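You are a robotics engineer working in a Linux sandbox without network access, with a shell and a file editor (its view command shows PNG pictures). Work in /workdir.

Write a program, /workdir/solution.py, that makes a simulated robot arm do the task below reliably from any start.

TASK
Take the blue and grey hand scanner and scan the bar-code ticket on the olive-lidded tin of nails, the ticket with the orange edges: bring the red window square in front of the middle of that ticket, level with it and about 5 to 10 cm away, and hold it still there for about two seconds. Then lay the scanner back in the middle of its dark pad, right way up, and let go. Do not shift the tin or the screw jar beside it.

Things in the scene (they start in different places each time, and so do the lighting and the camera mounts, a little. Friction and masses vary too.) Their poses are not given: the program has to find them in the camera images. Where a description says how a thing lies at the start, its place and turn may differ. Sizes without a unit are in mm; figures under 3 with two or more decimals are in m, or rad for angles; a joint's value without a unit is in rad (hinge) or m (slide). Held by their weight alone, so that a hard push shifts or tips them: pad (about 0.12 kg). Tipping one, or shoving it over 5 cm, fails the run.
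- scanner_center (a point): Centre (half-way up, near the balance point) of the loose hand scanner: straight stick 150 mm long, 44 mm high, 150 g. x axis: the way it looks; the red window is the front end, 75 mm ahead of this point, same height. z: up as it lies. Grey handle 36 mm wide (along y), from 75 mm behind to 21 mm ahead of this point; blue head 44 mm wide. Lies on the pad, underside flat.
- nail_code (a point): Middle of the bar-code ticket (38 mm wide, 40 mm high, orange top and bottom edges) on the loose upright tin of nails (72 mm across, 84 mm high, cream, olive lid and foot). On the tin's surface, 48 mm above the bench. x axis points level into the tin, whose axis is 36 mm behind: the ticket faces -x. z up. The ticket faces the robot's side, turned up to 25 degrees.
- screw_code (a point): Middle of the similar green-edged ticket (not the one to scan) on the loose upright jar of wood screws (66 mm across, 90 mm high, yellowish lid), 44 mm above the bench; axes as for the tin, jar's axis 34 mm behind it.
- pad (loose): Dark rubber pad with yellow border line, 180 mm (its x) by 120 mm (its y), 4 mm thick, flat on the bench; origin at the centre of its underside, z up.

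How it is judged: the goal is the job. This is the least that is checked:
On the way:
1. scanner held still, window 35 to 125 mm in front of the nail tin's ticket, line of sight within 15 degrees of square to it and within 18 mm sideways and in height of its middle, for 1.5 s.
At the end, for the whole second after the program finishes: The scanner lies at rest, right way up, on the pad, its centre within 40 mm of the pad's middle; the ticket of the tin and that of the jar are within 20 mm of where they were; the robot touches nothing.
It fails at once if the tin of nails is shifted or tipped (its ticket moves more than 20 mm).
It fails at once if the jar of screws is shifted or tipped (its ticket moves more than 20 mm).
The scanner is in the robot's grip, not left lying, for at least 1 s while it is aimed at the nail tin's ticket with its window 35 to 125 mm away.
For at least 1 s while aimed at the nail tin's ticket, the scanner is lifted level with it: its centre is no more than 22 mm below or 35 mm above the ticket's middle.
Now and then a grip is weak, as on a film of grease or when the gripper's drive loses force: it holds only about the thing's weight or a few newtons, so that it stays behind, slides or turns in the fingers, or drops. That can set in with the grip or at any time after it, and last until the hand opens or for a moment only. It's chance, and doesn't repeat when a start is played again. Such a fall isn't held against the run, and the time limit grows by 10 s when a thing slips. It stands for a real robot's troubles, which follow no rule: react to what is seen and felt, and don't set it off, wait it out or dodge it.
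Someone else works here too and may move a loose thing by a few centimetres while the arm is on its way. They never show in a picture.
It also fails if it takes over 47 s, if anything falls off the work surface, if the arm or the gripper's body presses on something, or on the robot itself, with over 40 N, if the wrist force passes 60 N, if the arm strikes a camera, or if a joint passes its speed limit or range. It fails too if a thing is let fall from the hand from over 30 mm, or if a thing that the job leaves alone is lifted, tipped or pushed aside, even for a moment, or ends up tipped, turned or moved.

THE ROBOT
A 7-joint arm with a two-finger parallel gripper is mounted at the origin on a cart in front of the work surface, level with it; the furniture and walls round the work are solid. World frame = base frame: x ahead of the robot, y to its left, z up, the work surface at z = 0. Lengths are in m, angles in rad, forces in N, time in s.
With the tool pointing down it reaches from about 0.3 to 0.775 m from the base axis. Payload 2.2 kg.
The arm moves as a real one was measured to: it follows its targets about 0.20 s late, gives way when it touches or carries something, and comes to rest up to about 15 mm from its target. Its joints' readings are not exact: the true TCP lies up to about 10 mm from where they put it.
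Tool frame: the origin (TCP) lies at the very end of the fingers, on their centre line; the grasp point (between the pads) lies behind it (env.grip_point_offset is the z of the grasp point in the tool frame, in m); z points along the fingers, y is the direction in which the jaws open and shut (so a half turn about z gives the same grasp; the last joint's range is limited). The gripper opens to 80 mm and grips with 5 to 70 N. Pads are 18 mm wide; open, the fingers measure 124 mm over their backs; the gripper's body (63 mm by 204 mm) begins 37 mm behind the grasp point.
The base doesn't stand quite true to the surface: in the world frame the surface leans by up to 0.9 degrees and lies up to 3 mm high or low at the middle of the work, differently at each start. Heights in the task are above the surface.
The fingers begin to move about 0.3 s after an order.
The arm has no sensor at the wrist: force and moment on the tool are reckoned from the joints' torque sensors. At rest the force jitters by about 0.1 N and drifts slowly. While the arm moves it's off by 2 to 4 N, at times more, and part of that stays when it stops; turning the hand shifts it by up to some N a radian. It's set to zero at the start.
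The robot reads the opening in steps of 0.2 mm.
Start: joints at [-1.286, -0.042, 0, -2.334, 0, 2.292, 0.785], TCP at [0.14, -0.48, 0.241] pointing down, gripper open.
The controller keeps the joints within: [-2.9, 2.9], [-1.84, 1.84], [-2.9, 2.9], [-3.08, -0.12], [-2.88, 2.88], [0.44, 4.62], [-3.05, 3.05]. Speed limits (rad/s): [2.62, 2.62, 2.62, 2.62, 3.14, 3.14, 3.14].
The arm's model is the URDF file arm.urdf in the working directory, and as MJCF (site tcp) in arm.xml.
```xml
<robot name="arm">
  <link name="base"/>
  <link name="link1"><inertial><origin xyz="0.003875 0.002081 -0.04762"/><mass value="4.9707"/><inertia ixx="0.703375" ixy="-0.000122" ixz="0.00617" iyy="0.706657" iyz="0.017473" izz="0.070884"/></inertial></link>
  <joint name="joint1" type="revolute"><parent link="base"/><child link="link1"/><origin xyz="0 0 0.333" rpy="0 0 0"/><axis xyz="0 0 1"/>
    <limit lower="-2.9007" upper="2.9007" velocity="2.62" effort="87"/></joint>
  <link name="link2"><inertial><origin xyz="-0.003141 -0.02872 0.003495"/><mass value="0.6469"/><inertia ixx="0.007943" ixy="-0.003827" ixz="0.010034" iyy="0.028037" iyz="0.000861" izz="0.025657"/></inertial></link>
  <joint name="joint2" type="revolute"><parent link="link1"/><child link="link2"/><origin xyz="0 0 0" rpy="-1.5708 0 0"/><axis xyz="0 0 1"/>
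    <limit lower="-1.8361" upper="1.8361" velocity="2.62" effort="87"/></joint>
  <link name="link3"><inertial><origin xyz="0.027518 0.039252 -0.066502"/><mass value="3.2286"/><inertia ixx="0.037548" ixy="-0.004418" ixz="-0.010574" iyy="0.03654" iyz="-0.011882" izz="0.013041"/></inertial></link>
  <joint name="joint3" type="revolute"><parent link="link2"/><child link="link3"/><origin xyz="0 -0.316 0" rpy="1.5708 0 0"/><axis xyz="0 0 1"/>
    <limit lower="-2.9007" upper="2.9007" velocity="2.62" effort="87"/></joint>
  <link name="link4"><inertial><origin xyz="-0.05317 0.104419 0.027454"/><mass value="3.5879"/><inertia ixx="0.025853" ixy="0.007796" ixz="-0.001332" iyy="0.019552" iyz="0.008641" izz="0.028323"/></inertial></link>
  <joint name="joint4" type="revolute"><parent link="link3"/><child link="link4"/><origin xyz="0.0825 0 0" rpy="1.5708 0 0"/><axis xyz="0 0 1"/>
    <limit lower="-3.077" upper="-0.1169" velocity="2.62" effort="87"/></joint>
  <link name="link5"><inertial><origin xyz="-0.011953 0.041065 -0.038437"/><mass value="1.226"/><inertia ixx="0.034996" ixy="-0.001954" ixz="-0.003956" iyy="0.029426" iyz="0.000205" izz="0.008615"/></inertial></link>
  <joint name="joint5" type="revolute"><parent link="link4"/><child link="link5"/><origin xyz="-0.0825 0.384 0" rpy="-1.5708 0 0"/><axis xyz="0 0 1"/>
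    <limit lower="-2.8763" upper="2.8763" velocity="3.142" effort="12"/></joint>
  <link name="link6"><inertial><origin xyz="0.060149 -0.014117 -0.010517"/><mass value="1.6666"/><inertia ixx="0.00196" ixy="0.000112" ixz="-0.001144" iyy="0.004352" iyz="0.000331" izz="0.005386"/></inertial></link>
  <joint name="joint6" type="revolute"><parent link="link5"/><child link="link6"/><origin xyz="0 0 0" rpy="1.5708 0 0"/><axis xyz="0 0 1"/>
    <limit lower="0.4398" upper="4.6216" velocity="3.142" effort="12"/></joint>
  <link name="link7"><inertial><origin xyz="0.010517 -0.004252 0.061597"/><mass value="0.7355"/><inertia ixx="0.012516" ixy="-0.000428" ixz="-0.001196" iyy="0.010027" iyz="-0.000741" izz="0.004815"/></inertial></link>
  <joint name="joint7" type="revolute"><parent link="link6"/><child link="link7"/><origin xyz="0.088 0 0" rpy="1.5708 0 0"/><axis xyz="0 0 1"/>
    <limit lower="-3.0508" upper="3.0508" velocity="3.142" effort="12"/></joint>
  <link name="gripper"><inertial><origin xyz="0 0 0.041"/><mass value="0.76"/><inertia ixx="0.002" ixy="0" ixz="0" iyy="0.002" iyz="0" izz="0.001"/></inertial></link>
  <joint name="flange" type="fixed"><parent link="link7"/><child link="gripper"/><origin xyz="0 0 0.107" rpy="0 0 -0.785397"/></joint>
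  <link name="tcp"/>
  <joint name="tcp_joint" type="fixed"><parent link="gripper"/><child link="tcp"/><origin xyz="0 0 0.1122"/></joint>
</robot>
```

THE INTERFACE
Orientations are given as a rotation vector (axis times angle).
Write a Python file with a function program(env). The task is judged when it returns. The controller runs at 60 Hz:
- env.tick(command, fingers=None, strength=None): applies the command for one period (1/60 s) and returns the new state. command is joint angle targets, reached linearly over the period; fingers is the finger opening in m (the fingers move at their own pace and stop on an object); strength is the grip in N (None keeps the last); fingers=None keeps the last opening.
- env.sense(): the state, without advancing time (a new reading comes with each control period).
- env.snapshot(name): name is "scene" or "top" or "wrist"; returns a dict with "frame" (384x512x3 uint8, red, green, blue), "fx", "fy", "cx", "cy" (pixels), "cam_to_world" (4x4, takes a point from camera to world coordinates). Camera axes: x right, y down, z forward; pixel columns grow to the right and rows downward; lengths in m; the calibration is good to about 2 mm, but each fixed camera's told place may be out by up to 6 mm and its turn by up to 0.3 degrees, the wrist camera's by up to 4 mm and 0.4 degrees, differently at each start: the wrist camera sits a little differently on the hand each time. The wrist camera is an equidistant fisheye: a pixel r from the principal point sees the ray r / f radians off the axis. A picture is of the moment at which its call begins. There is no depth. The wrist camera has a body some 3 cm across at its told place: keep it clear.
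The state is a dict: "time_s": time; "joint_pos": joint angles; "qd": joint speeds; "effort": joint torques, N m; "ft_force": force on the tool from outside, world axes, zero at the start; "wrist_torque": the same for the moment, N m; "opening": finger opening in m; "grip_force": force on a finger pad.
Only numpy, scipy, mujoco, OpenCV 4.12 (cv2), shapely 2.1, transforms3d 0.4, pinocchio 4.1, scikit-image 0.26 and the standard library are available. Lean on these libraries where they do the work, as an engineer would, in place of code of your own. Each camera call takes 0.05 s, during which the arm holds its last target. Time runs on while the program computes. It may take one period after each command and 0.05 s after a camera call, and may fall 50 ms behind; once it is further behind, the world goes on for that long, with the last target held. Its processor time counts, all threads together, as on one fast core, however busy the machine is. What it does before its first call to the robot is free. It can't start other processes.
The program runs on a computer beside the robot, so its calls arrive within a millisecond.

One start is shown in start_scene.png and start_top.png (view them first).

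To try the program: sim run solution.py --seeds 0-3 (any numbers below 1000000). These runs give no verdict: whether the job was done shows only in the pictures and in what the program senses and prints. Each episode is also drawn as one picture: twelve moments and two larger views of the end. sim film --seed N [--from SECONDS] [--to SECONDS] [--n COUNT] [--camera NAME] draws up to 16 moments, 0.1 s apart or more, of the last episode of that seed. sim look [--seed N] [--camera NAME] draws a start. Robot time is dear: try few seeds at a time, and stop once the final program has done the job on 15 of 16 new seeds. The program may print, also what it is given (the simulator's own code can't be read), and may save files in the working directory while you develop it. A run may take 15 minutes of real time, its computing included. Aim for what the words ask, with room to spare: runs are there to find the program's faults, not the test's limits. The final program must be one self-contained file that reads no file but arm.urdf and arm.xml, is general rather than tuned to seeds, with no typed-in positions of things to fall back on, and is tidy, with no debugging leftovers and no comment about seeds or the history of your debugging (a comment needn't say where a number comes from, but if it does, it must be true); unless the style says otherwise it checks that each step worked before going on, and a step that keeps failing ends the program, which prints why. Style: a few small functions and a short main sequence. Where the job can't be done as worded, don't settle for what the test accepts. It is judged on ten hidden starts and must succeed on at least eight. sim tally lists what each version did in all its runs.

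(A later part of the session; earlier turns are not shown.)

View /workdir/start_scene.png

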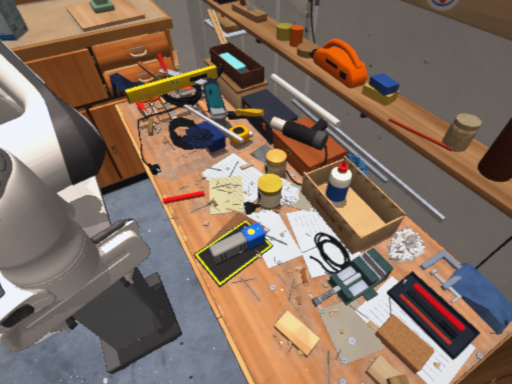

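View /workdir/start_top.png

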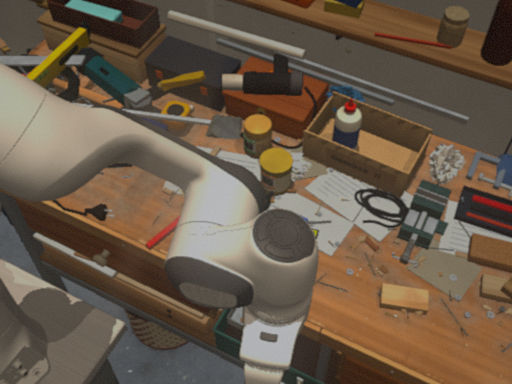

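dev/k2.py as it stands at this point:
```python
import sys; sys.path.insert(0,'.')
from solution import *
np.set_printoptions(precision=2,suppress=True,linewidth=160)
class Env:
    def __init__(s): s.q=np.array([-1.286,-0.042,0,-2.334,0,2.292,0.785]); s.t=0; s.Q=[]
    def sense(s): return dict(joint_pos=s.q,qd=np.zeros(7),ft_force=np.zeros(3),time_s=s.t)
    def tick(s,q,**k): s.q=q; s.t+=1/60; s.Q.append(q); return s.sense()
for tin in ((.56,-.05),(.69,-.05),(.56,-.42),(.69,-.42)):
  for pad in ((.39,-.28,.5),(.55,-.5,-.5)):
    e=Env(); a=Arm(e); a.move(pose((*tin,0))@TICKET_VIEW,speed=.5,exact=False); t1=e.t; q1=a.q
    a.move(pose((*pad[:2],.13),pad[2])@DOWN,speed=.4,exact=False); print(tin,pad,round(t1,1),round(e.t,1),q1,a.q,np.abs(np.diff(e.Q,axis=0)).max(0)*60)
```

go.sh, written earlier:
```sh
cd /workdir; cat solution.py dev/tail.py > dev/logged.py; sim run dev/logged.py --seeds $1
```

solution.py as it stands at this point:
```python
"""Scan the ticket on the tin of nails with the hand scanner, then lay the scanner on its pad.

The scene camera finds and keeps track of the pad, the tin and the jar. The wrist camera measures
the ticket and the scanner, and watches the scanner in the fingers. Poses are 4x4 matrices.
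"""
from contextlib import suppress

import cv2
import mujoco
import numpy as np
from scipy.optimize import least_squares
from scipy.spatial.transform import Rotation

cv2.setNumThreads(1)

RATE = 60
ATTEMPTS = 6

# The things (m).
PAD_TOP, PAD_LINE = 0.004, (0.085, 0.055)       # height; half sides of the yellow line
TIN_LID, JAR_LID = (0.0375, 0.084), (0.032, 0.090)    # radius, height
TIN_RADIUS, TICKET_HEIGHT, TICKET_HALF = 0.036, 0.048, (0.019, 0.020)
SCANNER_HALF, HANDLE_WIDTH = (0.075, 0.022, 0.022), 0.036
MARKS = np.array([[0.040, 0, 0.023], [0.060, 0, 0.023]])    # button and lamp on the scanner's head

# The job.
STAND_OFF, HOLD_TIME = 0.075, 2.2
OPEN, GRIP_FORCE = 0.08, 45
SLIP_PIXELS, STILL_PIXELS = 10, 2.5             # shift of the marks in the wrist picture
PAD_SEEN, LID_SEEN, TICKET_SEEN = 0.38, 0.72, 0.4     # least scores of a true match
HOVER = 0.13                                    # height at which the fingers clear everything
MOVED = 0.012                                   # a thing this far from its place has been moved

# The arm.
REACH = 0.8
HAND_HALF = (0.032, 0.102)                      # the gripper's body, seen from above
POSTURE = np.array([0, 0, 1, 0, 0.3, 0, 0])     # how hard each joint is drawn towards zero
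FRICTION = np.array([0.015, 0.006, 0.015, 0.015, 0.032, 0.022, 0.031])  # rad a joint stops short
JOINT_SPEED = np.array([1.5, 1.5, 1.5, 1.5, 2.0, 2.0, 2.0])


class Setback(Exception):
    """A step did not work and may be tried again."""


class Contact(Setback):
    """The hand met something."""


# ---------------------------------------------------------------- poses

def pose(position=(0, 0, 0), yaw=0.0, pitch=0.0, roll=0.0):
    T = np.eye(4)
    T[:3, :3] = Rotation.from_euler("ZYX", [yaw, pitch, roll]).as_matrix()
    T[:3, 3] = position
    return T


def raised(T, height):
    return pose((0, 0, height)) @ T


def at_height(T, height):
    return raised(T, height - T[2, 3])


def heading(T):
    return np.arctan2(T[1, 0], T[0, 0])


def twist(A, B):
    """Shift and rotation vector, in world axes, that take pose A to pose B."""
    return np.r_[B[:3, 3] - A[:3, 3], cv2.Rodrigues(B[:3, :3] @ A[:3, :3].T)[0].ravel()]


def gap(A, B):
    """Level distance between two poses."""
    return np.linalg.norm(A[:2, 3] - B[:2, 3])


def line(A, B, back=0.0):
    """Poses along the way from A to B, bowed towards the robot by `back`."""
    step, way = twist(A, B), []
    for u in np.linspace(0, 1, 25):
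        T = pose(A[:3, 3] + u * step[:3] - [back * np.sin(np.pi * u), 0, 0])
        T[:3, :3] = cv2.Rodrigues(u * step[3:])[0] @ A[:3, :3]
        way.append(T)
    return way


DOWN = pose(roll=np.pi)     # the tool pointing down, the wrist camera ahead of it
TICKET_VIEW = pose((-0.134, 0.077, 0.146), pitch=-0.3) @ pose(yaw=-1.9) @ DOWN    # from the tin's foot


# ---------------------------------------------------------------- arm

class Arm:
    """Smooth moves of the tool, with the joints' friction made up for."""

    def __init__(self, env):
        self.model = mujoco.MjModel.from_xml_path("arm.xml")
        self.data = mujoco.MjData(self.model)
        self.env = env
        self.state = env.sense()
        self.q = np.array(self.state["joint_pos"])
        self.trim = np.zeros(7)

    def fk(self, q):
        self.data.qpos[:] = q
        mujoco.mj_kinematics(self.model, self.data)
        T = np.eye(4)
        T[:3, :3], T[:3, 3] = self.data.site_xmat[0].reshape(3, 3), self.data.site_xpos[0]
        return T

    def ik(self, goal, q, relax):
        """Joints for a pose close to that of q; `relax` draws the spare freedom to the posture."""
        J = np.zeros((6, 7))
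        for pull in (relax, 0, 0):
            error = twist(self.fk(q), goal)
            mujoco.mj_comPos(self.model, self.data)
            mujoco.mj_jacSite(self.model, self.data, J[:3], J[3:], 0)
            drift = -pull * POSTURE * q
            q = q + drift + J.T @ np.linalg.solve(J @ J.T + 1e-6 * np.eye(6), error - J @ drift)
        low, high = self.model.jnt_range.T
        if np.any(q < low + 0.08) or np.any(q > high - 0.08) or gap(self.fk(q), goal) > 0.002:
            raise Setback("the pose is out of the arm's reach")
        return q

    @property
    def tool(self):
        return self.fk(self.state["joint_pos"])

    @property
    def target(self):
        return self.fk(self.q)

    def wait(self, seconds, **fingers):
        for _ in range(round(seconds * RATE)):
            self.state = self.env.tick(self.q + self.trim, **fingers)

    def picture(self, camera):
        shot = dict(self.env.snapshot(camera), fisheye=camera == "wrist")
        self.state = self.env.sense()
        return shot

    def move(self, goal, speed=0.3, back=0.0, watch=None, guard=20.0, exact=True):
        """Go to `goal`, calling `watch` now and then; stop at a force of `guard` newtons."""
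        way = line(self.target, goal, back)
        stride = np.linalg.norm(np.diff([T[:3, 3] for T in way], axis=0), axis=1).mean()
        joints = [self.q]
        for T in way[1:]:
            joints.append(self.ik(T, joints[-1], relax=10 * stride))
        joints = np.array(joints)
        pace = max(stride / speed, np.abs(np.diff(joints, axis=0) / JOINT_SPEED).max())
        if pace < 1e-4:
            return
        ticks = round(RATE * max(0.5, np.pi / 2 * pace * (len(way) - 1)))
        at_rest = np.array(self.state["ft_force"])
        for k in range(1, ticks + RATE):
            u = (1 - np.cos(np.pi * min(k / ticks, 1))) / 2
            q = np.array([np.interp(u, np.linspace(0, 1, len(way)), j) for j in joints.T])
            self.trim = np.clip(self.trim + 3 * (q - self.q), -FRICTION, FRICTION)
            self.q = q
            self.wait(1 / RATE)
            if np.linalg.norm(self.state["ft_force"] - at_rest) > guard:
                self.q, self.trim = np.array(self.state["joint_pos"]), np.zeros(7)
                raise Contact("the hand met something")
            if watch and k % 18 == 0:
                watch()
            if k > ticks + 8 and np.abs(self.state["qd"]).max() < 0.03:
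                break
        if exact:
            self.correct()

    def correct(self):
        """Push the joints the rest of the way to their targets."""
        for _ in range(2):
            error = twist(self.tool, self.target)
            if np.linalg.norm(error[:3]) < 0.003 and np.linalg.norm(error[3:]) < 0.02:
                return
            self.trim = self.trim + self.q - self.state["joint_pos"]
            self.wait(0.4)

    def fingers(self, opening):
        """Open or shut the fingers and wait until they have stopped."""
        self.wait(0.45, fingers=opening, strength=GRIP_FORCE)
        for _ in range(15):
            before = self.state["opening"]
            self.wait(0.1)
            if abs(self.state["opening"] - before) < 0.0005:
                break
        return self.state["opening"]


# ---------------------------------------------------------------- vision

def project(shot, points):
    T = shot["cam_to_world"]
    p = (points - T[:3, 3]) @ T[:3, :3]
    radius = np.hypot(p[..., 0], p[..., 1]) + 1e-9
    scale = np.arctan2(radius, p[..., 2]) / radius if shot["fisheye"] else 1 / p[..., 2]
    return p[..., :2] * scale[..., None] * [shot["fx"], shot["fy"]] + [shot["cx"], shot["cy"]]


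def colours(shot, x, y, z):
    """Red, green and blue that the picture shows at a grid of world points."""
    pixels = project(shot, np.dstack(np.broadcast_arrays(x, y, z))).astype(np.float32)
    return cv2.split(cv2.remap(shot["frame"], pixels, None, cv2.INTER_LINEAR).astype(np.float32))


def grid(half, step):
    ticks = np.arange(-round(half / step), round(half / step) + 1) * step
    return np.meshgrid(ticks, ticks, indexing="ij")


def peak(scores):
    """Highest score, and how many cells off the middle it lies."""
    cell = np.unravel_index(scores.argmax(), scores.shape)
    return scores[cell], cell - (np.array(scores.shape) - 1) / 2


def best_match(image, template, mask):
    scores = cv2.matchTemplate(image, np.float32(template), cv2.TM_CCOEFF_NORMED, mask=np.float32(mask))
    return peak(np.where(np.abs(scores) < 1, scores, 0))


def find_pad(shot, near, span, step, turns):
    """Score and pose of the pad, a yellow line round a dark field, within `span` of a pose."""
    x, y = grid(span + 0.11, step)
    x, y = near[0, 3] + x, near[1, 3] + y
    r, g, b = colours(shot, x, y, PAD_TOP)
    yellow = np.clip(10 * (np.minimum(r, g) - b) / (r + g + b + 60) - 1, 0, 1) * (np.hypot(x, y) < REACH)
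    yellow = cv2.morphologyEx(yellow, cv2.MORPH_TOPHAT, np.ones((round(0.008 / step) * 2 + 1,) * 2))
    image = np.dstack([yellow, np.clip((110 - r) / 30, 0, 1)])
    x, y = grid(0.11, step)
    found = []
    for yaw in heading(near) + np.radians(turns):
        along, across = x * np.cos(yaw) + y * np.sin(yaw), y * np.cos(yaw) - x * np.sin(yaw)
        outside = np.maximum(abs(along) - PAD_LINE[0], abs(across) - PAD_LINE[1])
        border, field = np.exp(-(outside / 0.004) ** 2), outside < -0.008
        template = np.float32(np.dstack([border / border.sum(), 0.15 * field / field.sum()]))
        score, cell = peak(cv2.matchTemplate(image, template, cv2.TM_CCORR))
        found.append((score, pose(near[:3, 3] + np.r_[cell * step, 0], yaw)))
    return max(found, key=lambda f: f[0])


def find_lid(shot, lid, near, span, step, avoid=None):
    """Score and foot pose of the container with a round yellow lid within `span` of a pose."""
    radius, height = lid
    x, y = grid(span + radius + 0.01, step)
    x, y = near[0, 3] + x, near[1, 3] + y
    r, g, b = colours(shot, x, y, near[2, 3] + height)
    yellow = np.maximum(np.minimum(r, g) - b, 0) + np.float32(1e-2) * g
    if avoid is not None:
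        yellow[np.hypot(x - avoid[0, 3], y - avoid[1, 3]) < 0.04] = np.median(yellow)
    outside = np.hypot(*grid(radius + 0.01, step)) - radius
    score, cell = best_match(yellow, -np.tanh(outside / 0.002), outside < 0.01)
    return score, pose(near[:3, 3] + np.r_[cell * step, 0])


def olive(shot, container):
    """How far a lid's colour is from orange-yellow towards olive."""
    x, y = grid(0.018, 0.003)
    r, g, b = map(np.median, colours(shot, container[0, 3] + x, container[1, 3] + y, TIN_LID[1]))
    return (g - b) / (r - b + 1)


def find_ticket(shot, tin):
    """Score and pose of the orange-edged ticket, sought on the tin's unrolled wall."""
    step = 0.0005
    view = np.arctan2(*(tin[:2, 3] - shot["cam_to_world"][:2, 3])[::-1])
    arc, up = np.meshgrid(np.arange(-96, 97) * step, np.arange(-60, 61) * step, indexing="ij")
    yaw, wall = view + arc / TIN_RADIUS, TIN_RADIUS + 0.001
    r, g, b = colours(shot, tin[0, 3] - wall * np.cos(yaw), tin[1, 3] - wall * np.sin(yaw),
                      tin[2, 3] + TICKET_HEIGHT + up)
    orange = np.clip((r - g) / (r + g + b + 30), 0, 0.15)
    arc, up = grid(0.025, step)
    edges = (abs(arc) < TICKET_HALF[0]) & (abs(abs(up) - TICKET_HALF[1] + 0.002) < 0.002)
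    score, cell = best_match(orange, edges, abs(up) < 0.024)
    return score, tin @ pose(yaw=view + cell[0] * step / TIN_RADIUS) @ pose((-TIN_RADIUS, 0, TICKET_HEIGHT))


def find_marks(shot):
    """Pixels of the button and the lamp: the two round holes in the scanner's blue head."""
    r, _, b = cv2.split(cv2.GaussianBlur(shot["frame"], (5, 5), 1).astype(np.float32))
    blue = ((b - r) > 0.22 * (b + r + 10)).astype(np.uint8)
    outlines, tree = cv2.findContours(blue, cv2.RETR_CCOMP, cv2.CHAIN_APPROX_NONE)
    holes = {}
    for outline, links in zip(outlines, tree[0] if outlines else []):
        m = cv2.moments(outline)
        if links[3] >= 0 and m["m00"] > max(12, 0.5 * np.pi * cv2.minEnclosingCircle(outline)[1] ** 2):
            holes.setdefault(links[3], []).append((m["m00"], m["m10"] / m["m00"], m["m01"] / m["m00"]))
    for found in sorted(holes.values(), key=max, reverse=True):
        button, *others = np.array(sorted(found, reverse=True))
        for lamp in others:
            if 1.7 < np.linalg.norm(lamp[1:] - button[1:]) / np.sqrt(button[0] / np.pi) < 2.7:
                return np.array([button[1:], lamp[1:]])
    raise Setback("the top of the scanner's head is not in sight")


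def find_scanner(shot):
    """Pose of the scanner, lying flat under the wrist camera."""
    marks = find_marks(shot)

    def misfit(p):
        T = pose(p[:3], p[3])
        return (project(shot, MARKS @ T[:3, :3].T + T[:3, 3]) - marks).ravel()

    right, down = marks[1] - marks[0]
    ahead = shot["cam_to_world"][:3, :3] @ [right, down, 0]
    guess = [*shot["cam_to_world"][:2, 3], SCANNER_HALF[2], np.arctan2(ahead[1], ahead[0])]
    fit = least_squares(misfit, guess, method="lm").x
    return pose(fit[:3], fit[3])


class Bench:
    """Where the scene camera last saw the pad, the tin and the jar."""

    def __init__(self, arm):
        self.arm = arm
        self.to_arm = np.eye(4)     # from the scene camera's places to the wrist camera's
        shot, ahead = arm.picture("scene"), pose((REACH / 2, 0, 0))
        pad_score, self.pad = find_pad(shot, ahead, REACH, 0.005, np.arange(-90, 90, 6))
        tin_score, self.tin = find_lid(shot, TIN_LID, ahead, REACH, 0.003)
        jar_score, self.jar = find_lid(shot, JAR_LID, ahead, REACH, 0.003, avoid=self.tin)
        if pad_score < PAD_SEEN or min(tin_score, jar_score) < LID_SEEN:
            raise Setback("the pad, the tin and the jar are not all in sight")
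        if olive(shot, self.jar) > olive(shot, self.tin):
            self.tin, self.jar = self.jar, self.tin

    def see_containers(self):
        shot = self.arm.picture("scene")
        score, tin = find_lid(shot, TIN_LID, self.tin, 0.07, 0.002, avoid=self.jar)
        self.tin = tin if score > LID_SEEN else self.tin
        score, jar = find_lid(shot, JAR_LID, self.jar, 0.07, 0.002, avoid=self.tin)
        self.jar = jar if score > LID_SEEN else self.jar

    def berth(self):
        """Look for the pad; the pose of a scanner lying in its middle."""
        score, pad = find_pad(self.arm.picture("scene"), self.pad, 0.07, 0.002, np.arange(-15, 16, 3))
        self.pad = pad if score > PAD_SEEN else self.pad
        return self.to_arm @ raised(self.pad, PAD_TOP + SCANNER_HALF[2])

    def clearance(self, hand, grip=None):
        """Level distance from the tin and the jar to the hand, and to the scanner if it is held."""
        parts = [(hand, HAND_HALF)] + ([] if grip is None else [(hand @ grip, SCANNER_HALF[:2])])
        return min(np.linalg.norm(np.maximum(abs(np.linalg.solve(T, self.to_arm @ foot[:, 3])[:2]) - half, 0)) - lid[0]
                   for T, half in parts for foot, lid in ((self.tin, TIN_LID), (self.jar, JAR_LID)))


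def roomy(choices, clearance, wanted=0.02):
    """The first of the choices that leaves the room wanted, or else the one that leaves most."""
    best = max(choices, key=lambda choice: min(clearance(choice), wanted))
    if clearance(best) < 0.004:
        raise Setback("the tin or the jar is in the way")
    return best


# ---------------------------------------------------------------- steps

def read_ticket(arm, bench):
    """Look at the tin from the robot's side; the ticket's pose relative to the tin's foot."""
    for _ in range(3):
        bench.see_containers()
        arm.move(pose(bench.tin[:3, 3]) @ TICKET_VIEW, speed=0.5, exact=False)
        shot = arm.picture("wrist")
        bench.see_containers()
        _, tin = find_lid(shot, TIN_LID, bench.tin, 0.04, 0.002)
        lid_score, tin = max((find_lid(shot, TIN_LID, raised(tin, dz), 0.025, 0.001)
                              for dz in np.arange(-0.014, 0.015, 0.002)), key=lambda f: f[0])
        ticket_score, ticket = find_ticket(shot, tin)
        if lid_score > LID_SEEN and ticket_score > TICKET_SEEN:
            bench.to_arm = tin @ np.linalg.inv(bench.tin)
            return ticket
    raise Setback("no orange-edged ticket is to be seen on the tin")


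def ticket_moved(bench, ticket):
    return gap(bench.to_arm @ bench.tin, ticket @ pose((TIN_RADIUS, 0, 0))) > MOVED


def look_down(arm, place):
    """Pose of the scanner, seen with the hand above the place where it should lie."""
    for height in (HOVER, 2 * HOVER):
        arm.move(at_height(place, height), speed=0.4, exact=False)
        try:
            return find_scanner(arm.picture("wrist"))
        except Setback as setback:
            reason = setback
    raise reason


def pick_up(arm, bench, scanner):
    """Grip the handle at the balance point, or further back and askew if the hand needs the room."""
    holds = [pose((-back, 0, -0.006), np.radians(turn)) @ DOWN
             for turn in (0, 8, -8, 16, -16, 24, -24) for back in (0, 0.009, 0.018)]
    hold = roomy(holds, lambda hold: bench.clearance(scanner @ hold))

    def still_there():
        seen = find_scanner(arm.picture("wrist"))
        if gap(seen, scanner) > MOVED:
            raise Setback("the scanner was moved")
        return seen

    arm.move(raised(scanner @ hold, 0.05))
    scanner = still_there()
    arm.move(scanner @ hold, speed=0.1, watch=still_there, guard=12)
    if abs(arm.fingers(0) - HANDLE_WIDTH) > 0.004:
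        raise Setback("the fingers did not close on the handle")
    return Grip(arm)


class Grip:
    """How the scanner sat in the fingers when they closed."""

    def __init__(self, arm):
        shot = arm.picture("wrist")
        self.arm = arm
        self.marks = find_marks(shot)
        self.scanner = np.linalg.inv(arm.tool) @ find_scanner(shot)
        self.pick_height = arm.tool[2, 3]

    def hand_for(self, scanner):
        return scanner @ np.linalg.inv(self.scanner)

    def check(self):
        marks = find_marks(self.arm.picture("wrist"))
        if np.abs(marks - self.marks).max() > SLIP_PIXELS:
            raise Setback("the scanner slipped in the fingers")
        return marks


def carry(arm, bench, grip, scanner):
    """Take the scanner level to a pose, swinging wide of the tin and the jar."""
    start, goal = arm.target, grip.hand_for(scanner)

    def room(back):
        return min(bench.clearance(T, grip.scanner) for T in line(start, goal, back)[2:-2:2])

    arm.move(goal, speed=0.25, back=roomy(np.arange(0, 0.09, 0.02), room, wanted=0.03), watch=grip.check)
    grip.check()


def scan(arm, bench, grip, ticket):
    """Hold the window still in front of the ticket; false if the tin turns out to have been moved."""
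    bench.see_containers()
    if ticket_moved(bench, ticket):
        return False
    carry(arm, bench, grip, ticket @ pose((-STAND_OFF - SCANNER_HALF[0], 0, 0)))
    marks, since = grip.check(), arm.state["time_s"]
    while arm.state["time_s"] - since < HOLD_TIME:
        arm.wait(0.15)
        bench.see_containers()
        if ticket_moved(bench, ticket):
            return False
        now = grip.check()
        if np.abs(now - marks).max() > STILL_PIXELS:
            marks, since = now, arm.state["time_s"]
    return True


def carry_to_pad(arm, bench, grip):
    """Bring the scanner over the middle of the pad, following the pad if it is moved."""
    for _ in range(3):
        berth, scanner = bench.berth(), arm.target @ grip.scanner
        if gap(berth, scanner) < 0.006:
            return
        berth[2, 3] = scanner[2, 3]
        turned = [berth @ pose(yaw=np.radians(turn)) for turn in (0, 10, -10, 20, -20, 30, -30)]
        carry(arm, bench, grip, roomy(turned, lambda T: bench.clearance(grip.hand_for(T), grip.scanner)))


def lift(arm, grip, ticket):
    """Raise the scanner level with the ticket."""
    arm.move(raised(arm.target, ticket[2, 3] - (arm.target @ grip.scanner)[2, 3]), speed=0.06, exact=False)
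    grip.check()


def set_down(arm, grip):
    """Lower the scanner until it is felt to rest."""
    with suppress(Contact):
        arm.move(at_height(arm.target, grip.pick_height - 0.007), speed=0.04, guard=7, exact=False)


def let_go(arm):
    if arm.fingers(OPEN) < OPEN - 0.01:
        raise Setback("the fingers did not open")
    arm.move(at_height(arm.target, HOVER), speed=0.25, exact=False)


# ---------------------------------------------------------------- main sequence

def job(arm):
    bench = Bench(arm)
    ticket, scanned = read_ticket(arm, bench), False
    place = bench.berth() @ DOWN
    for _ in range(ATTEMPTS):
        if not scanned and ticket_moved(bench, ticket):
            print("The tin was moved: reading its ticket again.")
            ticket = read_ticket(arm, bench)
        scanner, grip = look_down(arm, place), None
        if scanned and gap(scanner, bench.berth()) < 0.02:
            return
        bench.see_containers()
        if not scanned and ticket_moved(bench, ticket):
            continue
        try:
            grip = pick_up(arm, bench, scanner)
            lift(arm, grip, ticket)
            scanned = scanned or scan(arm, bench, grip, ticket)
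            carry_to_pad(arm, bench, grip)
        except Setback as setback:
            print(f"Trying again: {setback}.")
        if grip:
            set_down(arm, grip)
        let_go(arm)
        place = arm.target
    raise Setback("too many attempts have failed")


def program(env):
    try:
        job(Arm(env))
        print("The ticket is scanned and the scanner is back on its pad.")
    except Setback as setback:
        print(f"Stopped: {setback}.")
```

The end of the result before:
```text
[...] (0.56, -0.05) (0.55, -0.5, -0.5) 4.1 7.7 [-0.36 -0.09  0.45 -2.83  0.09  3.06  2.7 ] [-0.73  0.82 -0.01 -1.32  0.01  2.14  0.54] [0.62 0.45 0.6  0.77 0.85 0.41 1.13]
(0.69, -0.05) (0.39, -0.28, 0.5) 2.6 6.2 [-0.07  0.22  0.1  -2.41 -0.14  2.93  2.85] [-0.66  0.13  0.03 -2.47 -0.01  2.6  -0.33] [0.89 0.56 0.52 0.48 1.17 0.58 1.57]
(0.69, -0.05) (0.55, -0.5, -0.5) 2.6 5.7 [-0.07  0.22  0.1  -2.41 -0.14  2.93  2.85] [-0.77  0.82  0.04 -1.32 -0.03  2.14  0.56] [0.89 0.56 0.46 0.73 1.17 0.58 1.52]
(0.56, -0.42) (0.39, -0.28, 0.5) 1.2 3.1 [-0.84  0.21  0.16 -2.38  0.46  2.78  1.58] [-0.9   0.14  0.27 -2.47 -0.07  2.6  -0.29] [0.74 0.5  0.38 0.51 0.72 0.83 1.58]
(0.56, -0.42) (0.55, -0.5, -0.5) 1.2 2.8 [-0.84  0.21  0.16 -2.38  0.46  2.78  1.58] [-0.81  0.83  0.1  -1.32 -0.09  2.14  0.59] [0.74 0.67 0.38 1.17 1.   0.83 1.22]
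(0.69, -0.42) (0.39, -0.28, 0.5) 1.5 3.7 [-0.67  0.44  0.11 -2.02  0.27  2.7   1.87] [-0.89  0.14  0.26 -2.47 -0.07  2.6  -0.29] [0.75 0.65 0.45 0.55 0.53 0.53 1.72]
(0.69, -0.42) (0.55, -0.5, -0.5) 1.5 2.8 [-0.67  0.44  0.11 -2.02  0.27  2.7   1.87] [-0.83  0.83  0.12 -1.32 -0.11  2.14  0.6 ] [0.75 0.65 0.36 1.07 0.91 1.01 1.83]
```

```bash
cd /workdir; python3 - <<'E'
s=open('solution.py').read()
s=s.replace("pose((-0.134, 0.077, 0.146), pitch=-0.3) @ pose(yaw=-1.9)","pose((-0.140, 0.078, 0.145), pitch=-0.25) @ pose(yaw=-1.8)")
s=s.replace('''        pace = max(stride / speed, np.abs(np.diff(joints, axis=0) / JOINT_SPEED).max())
        if pace < 1e-4:
            return
        ticks = round(RATE * max(0.5, np.pi / 2 * pace * (len(way) - 1)))
''','''        pace = np.maximum(stride / speed, np.abs(np.diff(joints, axis=0) / JOINT_SPEED).max(axis=1))
        clock = np.r_[0, np.cumsum(pace)]
        if clock[-1] < 0.002:
            return
        ticks = round(RATE * max(0.5, np.pi / 2 * clock[-1]))
''').replace("np.interp(u, np.linspace(0, 1, len(way)), j)","np.interp(u * clock[-1], clock, j)")
open('solution.py','w').write(s)
E
python3 dev/k2.py; sh dev/go.sh 2-3
```

```text
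(0.56, -0.05) (0.39, -0.28, 0.5) 2.1 4.6 [-0.31 -0.1   0.41 -2.82  0.09  2.98  2.6 ] [-0.47  0.13 -0.15 -2.47  0.04  2.6  -0.36] [1.28 0.64 0.61 0.81 1.07 0.79 1.99]
(0.56, -0.05) (0.55, -0.5, -0.5) 2.1 4.6 [-0.31 -0.1   0.41 -2.82  0.09  2.98  2.6 ] [-0.74  0.82 -0.   -1.32  0.    2.14  0.55] [1.28 0.75 0.73 1.27 1.07 0.79 1.74]
(0.69, -0.05) (0.39, -0.28, 0.5) 2.2 4.8 [-0.1   0.21  0.14 -2.4  -0.13  2.86  2.74] [-0.63  0.13  0.01 -2.47 -0.    2.6  -0.34] [1.03 0.66 0.49 0.64 1.01 0.6  2.  ]
(0.69, -0.05) (0.55, -0.5, -0.5) 2.2 4.5 [-0.1   0.21  0.14 -2.4  -0.13  2.86  2.74] [-0.76  0.82  0.03 -1.32 -0.03  2.14  0.56] [1.03 0.66 0.49 1.03 1.01 0.6  1.77]
(0.56, -0.42) (0.39, -0.28, 0.5) 1.2 2.8 [-0.84  0.2   0.15 -2.38  0.35  2.75  1.58] [-0.91  0.14  0.28 -2.47 -0.07  2.6  -0.29] [0.75 0.5  0.4  0.49 0.65 0.77 1.99]
(0.56, -0.42) (0.55, -0.5, -0.5) 1.2 2.4 [-0.84  0.2   0.15 -2.38  0.35  2.75  1.58] [-0.81  0.83  0.1  -1.32 -0.09  2.14  0.59] [0.75 0.87 0.4  1.49 1.18 1.02 1.39]
(0.69, -0.42) (0.39, -0.28, 0.5) 1.5 3.3 [-0.67  0.44  0.1  -2.01  0.2   2.65  1.84] [-0.88  0.14  0.25 -2.47 -0.07  2.6  -0.29] [0.76 0.66 0.49 0.58 0.52 0.47 2.  ]
(0.69, -0.42) (0.55, -0.5, -0.5) 1.5 2.6 [-0.67  0.44  0.1  -2.01  0.2   2.65  1.84] [-0.83  0.83  0.13 -1.32 -0.11  2.14  0.6 ] [0.76 0.66 0.36 1.18 0.87 1.   2.01]
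seed 2: ran (23.44 s, 0.59 s of it while the program computed)
  peaks (forces smoothed over 0.04 s; joint_speed as a share of its limit): {'wrist_N': 6.51, 'joint_speed': 0.68}
  printed:
     0.53- 2.83 read_ticket [ 638.6 -166.3   54.   -17.2] [12. -3.  6.  0.]
     2.88- 4.99 look_down [ 448.4 -396.    26.6    7.9] 
     5.04- 9.36 pick_up (array([-1.4, -0.5, -4.8]), np.float64(0.8), array([321.775, 245.251, 330.225, 164.225]), 0.035717) 
     9.36-10.39 lift None 
    10.39-15.79 scan True [-151.1    0.1    0.    -0.4]
    15.84-18.54 carry_to_pad None 
    18.54-19.77 set_down None (np.float64(0.31810229038969906), array([0.621, 2.942, 5.844]))
    19.77-21.98 let_go None 
    21.98-22.02 look_down [ 455.4 -388.2   26.8   -2.7] 
    The ticket is scanned and the scanner is back on its pad.
    ('find_pad', False, 0) min 0.57 first [ 440. -380.    0.    0.] last [ 442. -382.    0.   -3.] spread [2. 2.]
    ('find_lid', False, (0.0375, 0.084)) min 0.96 first [ 661. -174.    0.    0.] last [ 661. -174.    0.    0.] spread [0. 0.]
    ('find_lid', False, (0.032, 0.09)) min 0.94 first [ 628. -288.    0.    0.] last [ 628. -288.    0.    0.] spread [0. 0.]
    ('find_lid', True, (0.0375, 0.084)) best 0.98
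    ('find_ticket', True, 0) best 0.79
    log 251071
seed 3: ran (20.78 s, 0.67 s of it while the program computed)
  peaks (forces smoothed over 0.04 s; joint_speed as a share of its limit): {'wrist_N': 6.22, 'joint_speed': 0.62}
  printed:
     0.53- 2.55 read_ticket [ 588.1 -293.9   56.     4.6] [ 8. -3.  8.  0.]
     2.60- 4.42 look_down [ 418.8 -351.5   27.9   -8. ] 
     4.47- 8.67 pick_up (array([-2.7, -0.4, -5.3]), np.float64(0.7), array([321.611, 250.536, 330.076, 170.092]), 0.035717) 
     8.67- 9.78 lift None 
     9.78-13.88 scan True [-152.8   -1.6   -0.2    0.8]
    13.93-15.73 carry_to_pad None 
    15.73-17.10 set_down None (np.float64(0.20660720753498674), array([-5.371,  1.818, 10.337]))
    17.10-19.30 let_go None 
    19.30-19.35 look_down [ 424.2 -358.6   25.4   -3.4] 
    The ticket is scanned and the scanner is back on its pad.
    ('find_pad', False, 0) min 0.53 first [ 415. -350.    0.    0.] last [ 413. -354.    0.   -3.] spread [2. 4.]
    ('find_lid', False, (0.0375, 0.084)) min 0.96 first [ 616. -288.    0.    0.] last [ 616. -288.    0.    0.] spread [0. 0.]
    ('find_lid', False, (0.032, 0.09)) min 0.94 first [ 634. -174.    0.    0.] last [ 634. -174.    0.    0.] spread [0. 0.]
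    ('find_lid', True, (0.0375, 0.084)) best 0.97
    ('find_ticket', True, 0) best 0.75
    log 252268
seed 2 drawn, picture: /workdir/pics/film_5_2.png
seed 3 drawn, picture: /workdir/pics/film_5_3.png
2 run
```

View /workdir/pics/film_5_2.png

```bash
cd /workdir; cat > dev/v1.py <<'E'
import pickle,sys; sys.path.insert(0,'.')
from solution import *
np.set_printoptions(precision=3,suppress=True,linewidth=160)
rows=[]
for tag in sys.argv[1:]:
    log,shots,ev,sc=pickle.load(open(f'data/r_{tag}.pkl','rb'))
    ta=[e for e in ev if e[0]=='aim'][-1][1]
    W=[s for s in shots if s[0]=='wrist']; last=lambda n:[s for s in shots if s[0]==n and s[1]['time_s']<=ta+.01][-1][2]['frame']
    rows+=[np.hstack([W[0][2]['frame'],last('wrist'),W[-1][2]['frame']]),np.hstack([cv2.resize(last('scene')[110:302,140:396],None,fx=2,fy=2),last('top'),W[1][2]['frame']])]
    w=dict(W[0][2],fisheye=True); 
    for k,v in sc.items():
        if k[0]=='find_lid' and k[1]: print([(x[1],x[2][2]) for x in v])
cv2.imwrite('pics/m.png',np.vstack(rows)[...,::-1])
E
python3 dev/v1.py 251071 252268
```

View /workdir/pics/m.png

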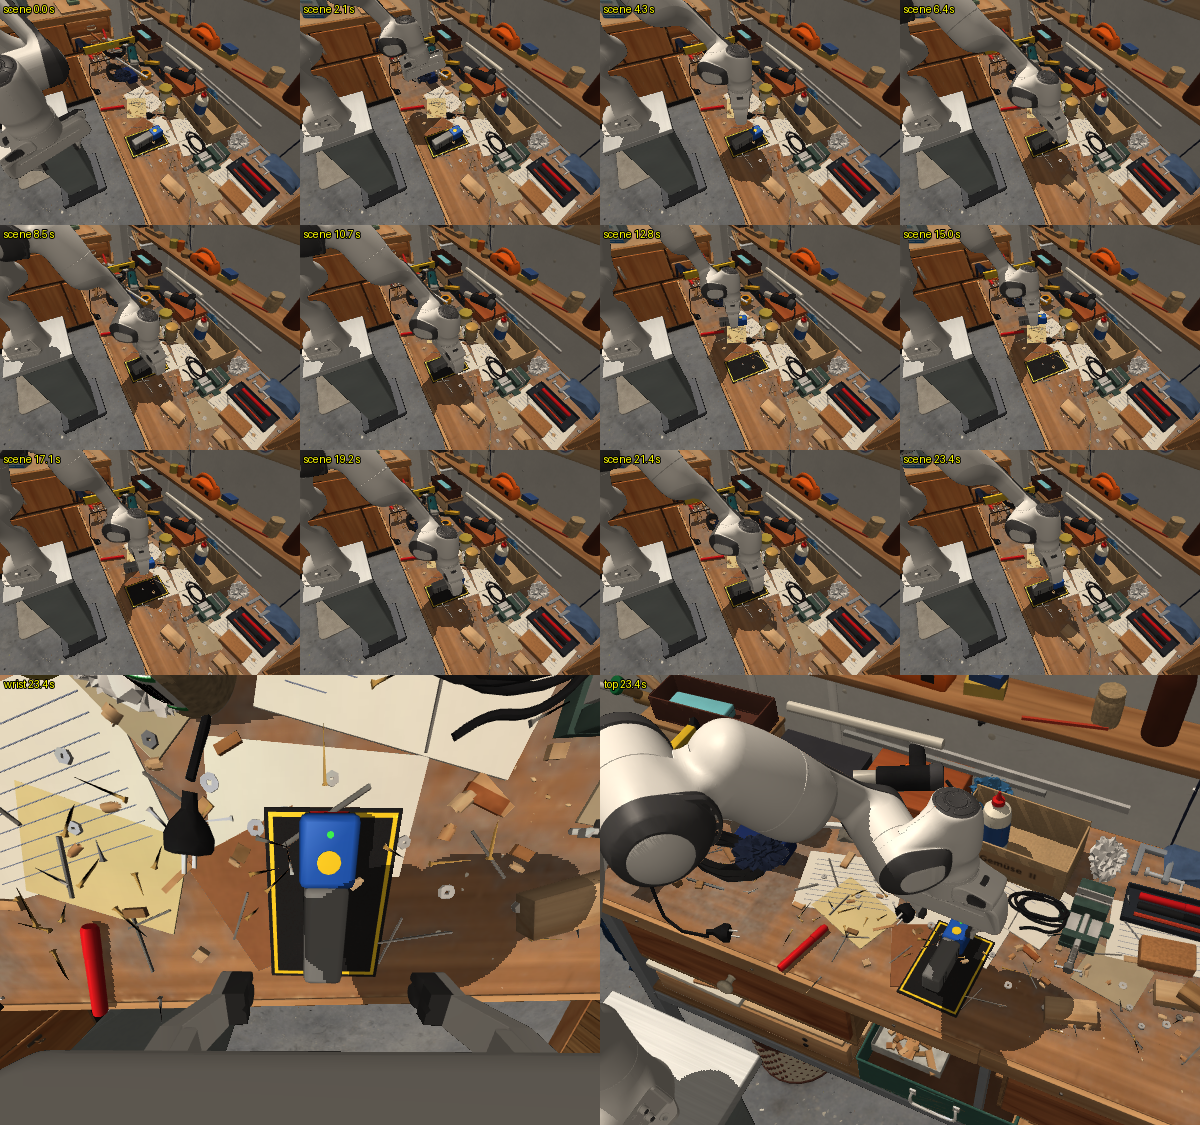

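```text
[(0.94, np.float64(0.0)), (0.71, np.float64(-14.0)), (0.75, np.float64(-12.0)), (0.79, np.float64(-10.0)), (0.82, np.float64(-8.0)), (0.86, np.float64(-6.0)), (0.89, np.float64(-4.0)), (0.92, np.float64(-2.0)), (0.94, np.float64(0.0)), (0.96, np.float64(2.0)), (0.97, np.float64(4.0)), (0.98, np.float64(6.0)), (0.98, np.float64(8.0)), (0.97, np.float64(10.0)), (0.95, np.float64(12.0)), (0.93, np.float64(14.0))]
[(0.92, np.float64(0.0)), (0.68, np.float64(-14.0)), (0.72, np.float64(-12.0)), (0.76, np.float64(-10.0)), (0.8, np.float64(-8.0)), (0.83, np.float64(-6.0)), (0.87, np.float64(-4.0)), (0.9, np.float64(-2.0)), (0.92, np.float64(0.0)), (0.95, np.float64(2.0)), (0.96, np.float64(4.0)), (0.97, np.float64(6.0)), (0.97, np.float64(8.0)), (0.97, np.float64(10.0)), (0.96, np.float64(12.0)), (0.94, np.float64(14.0))]
```

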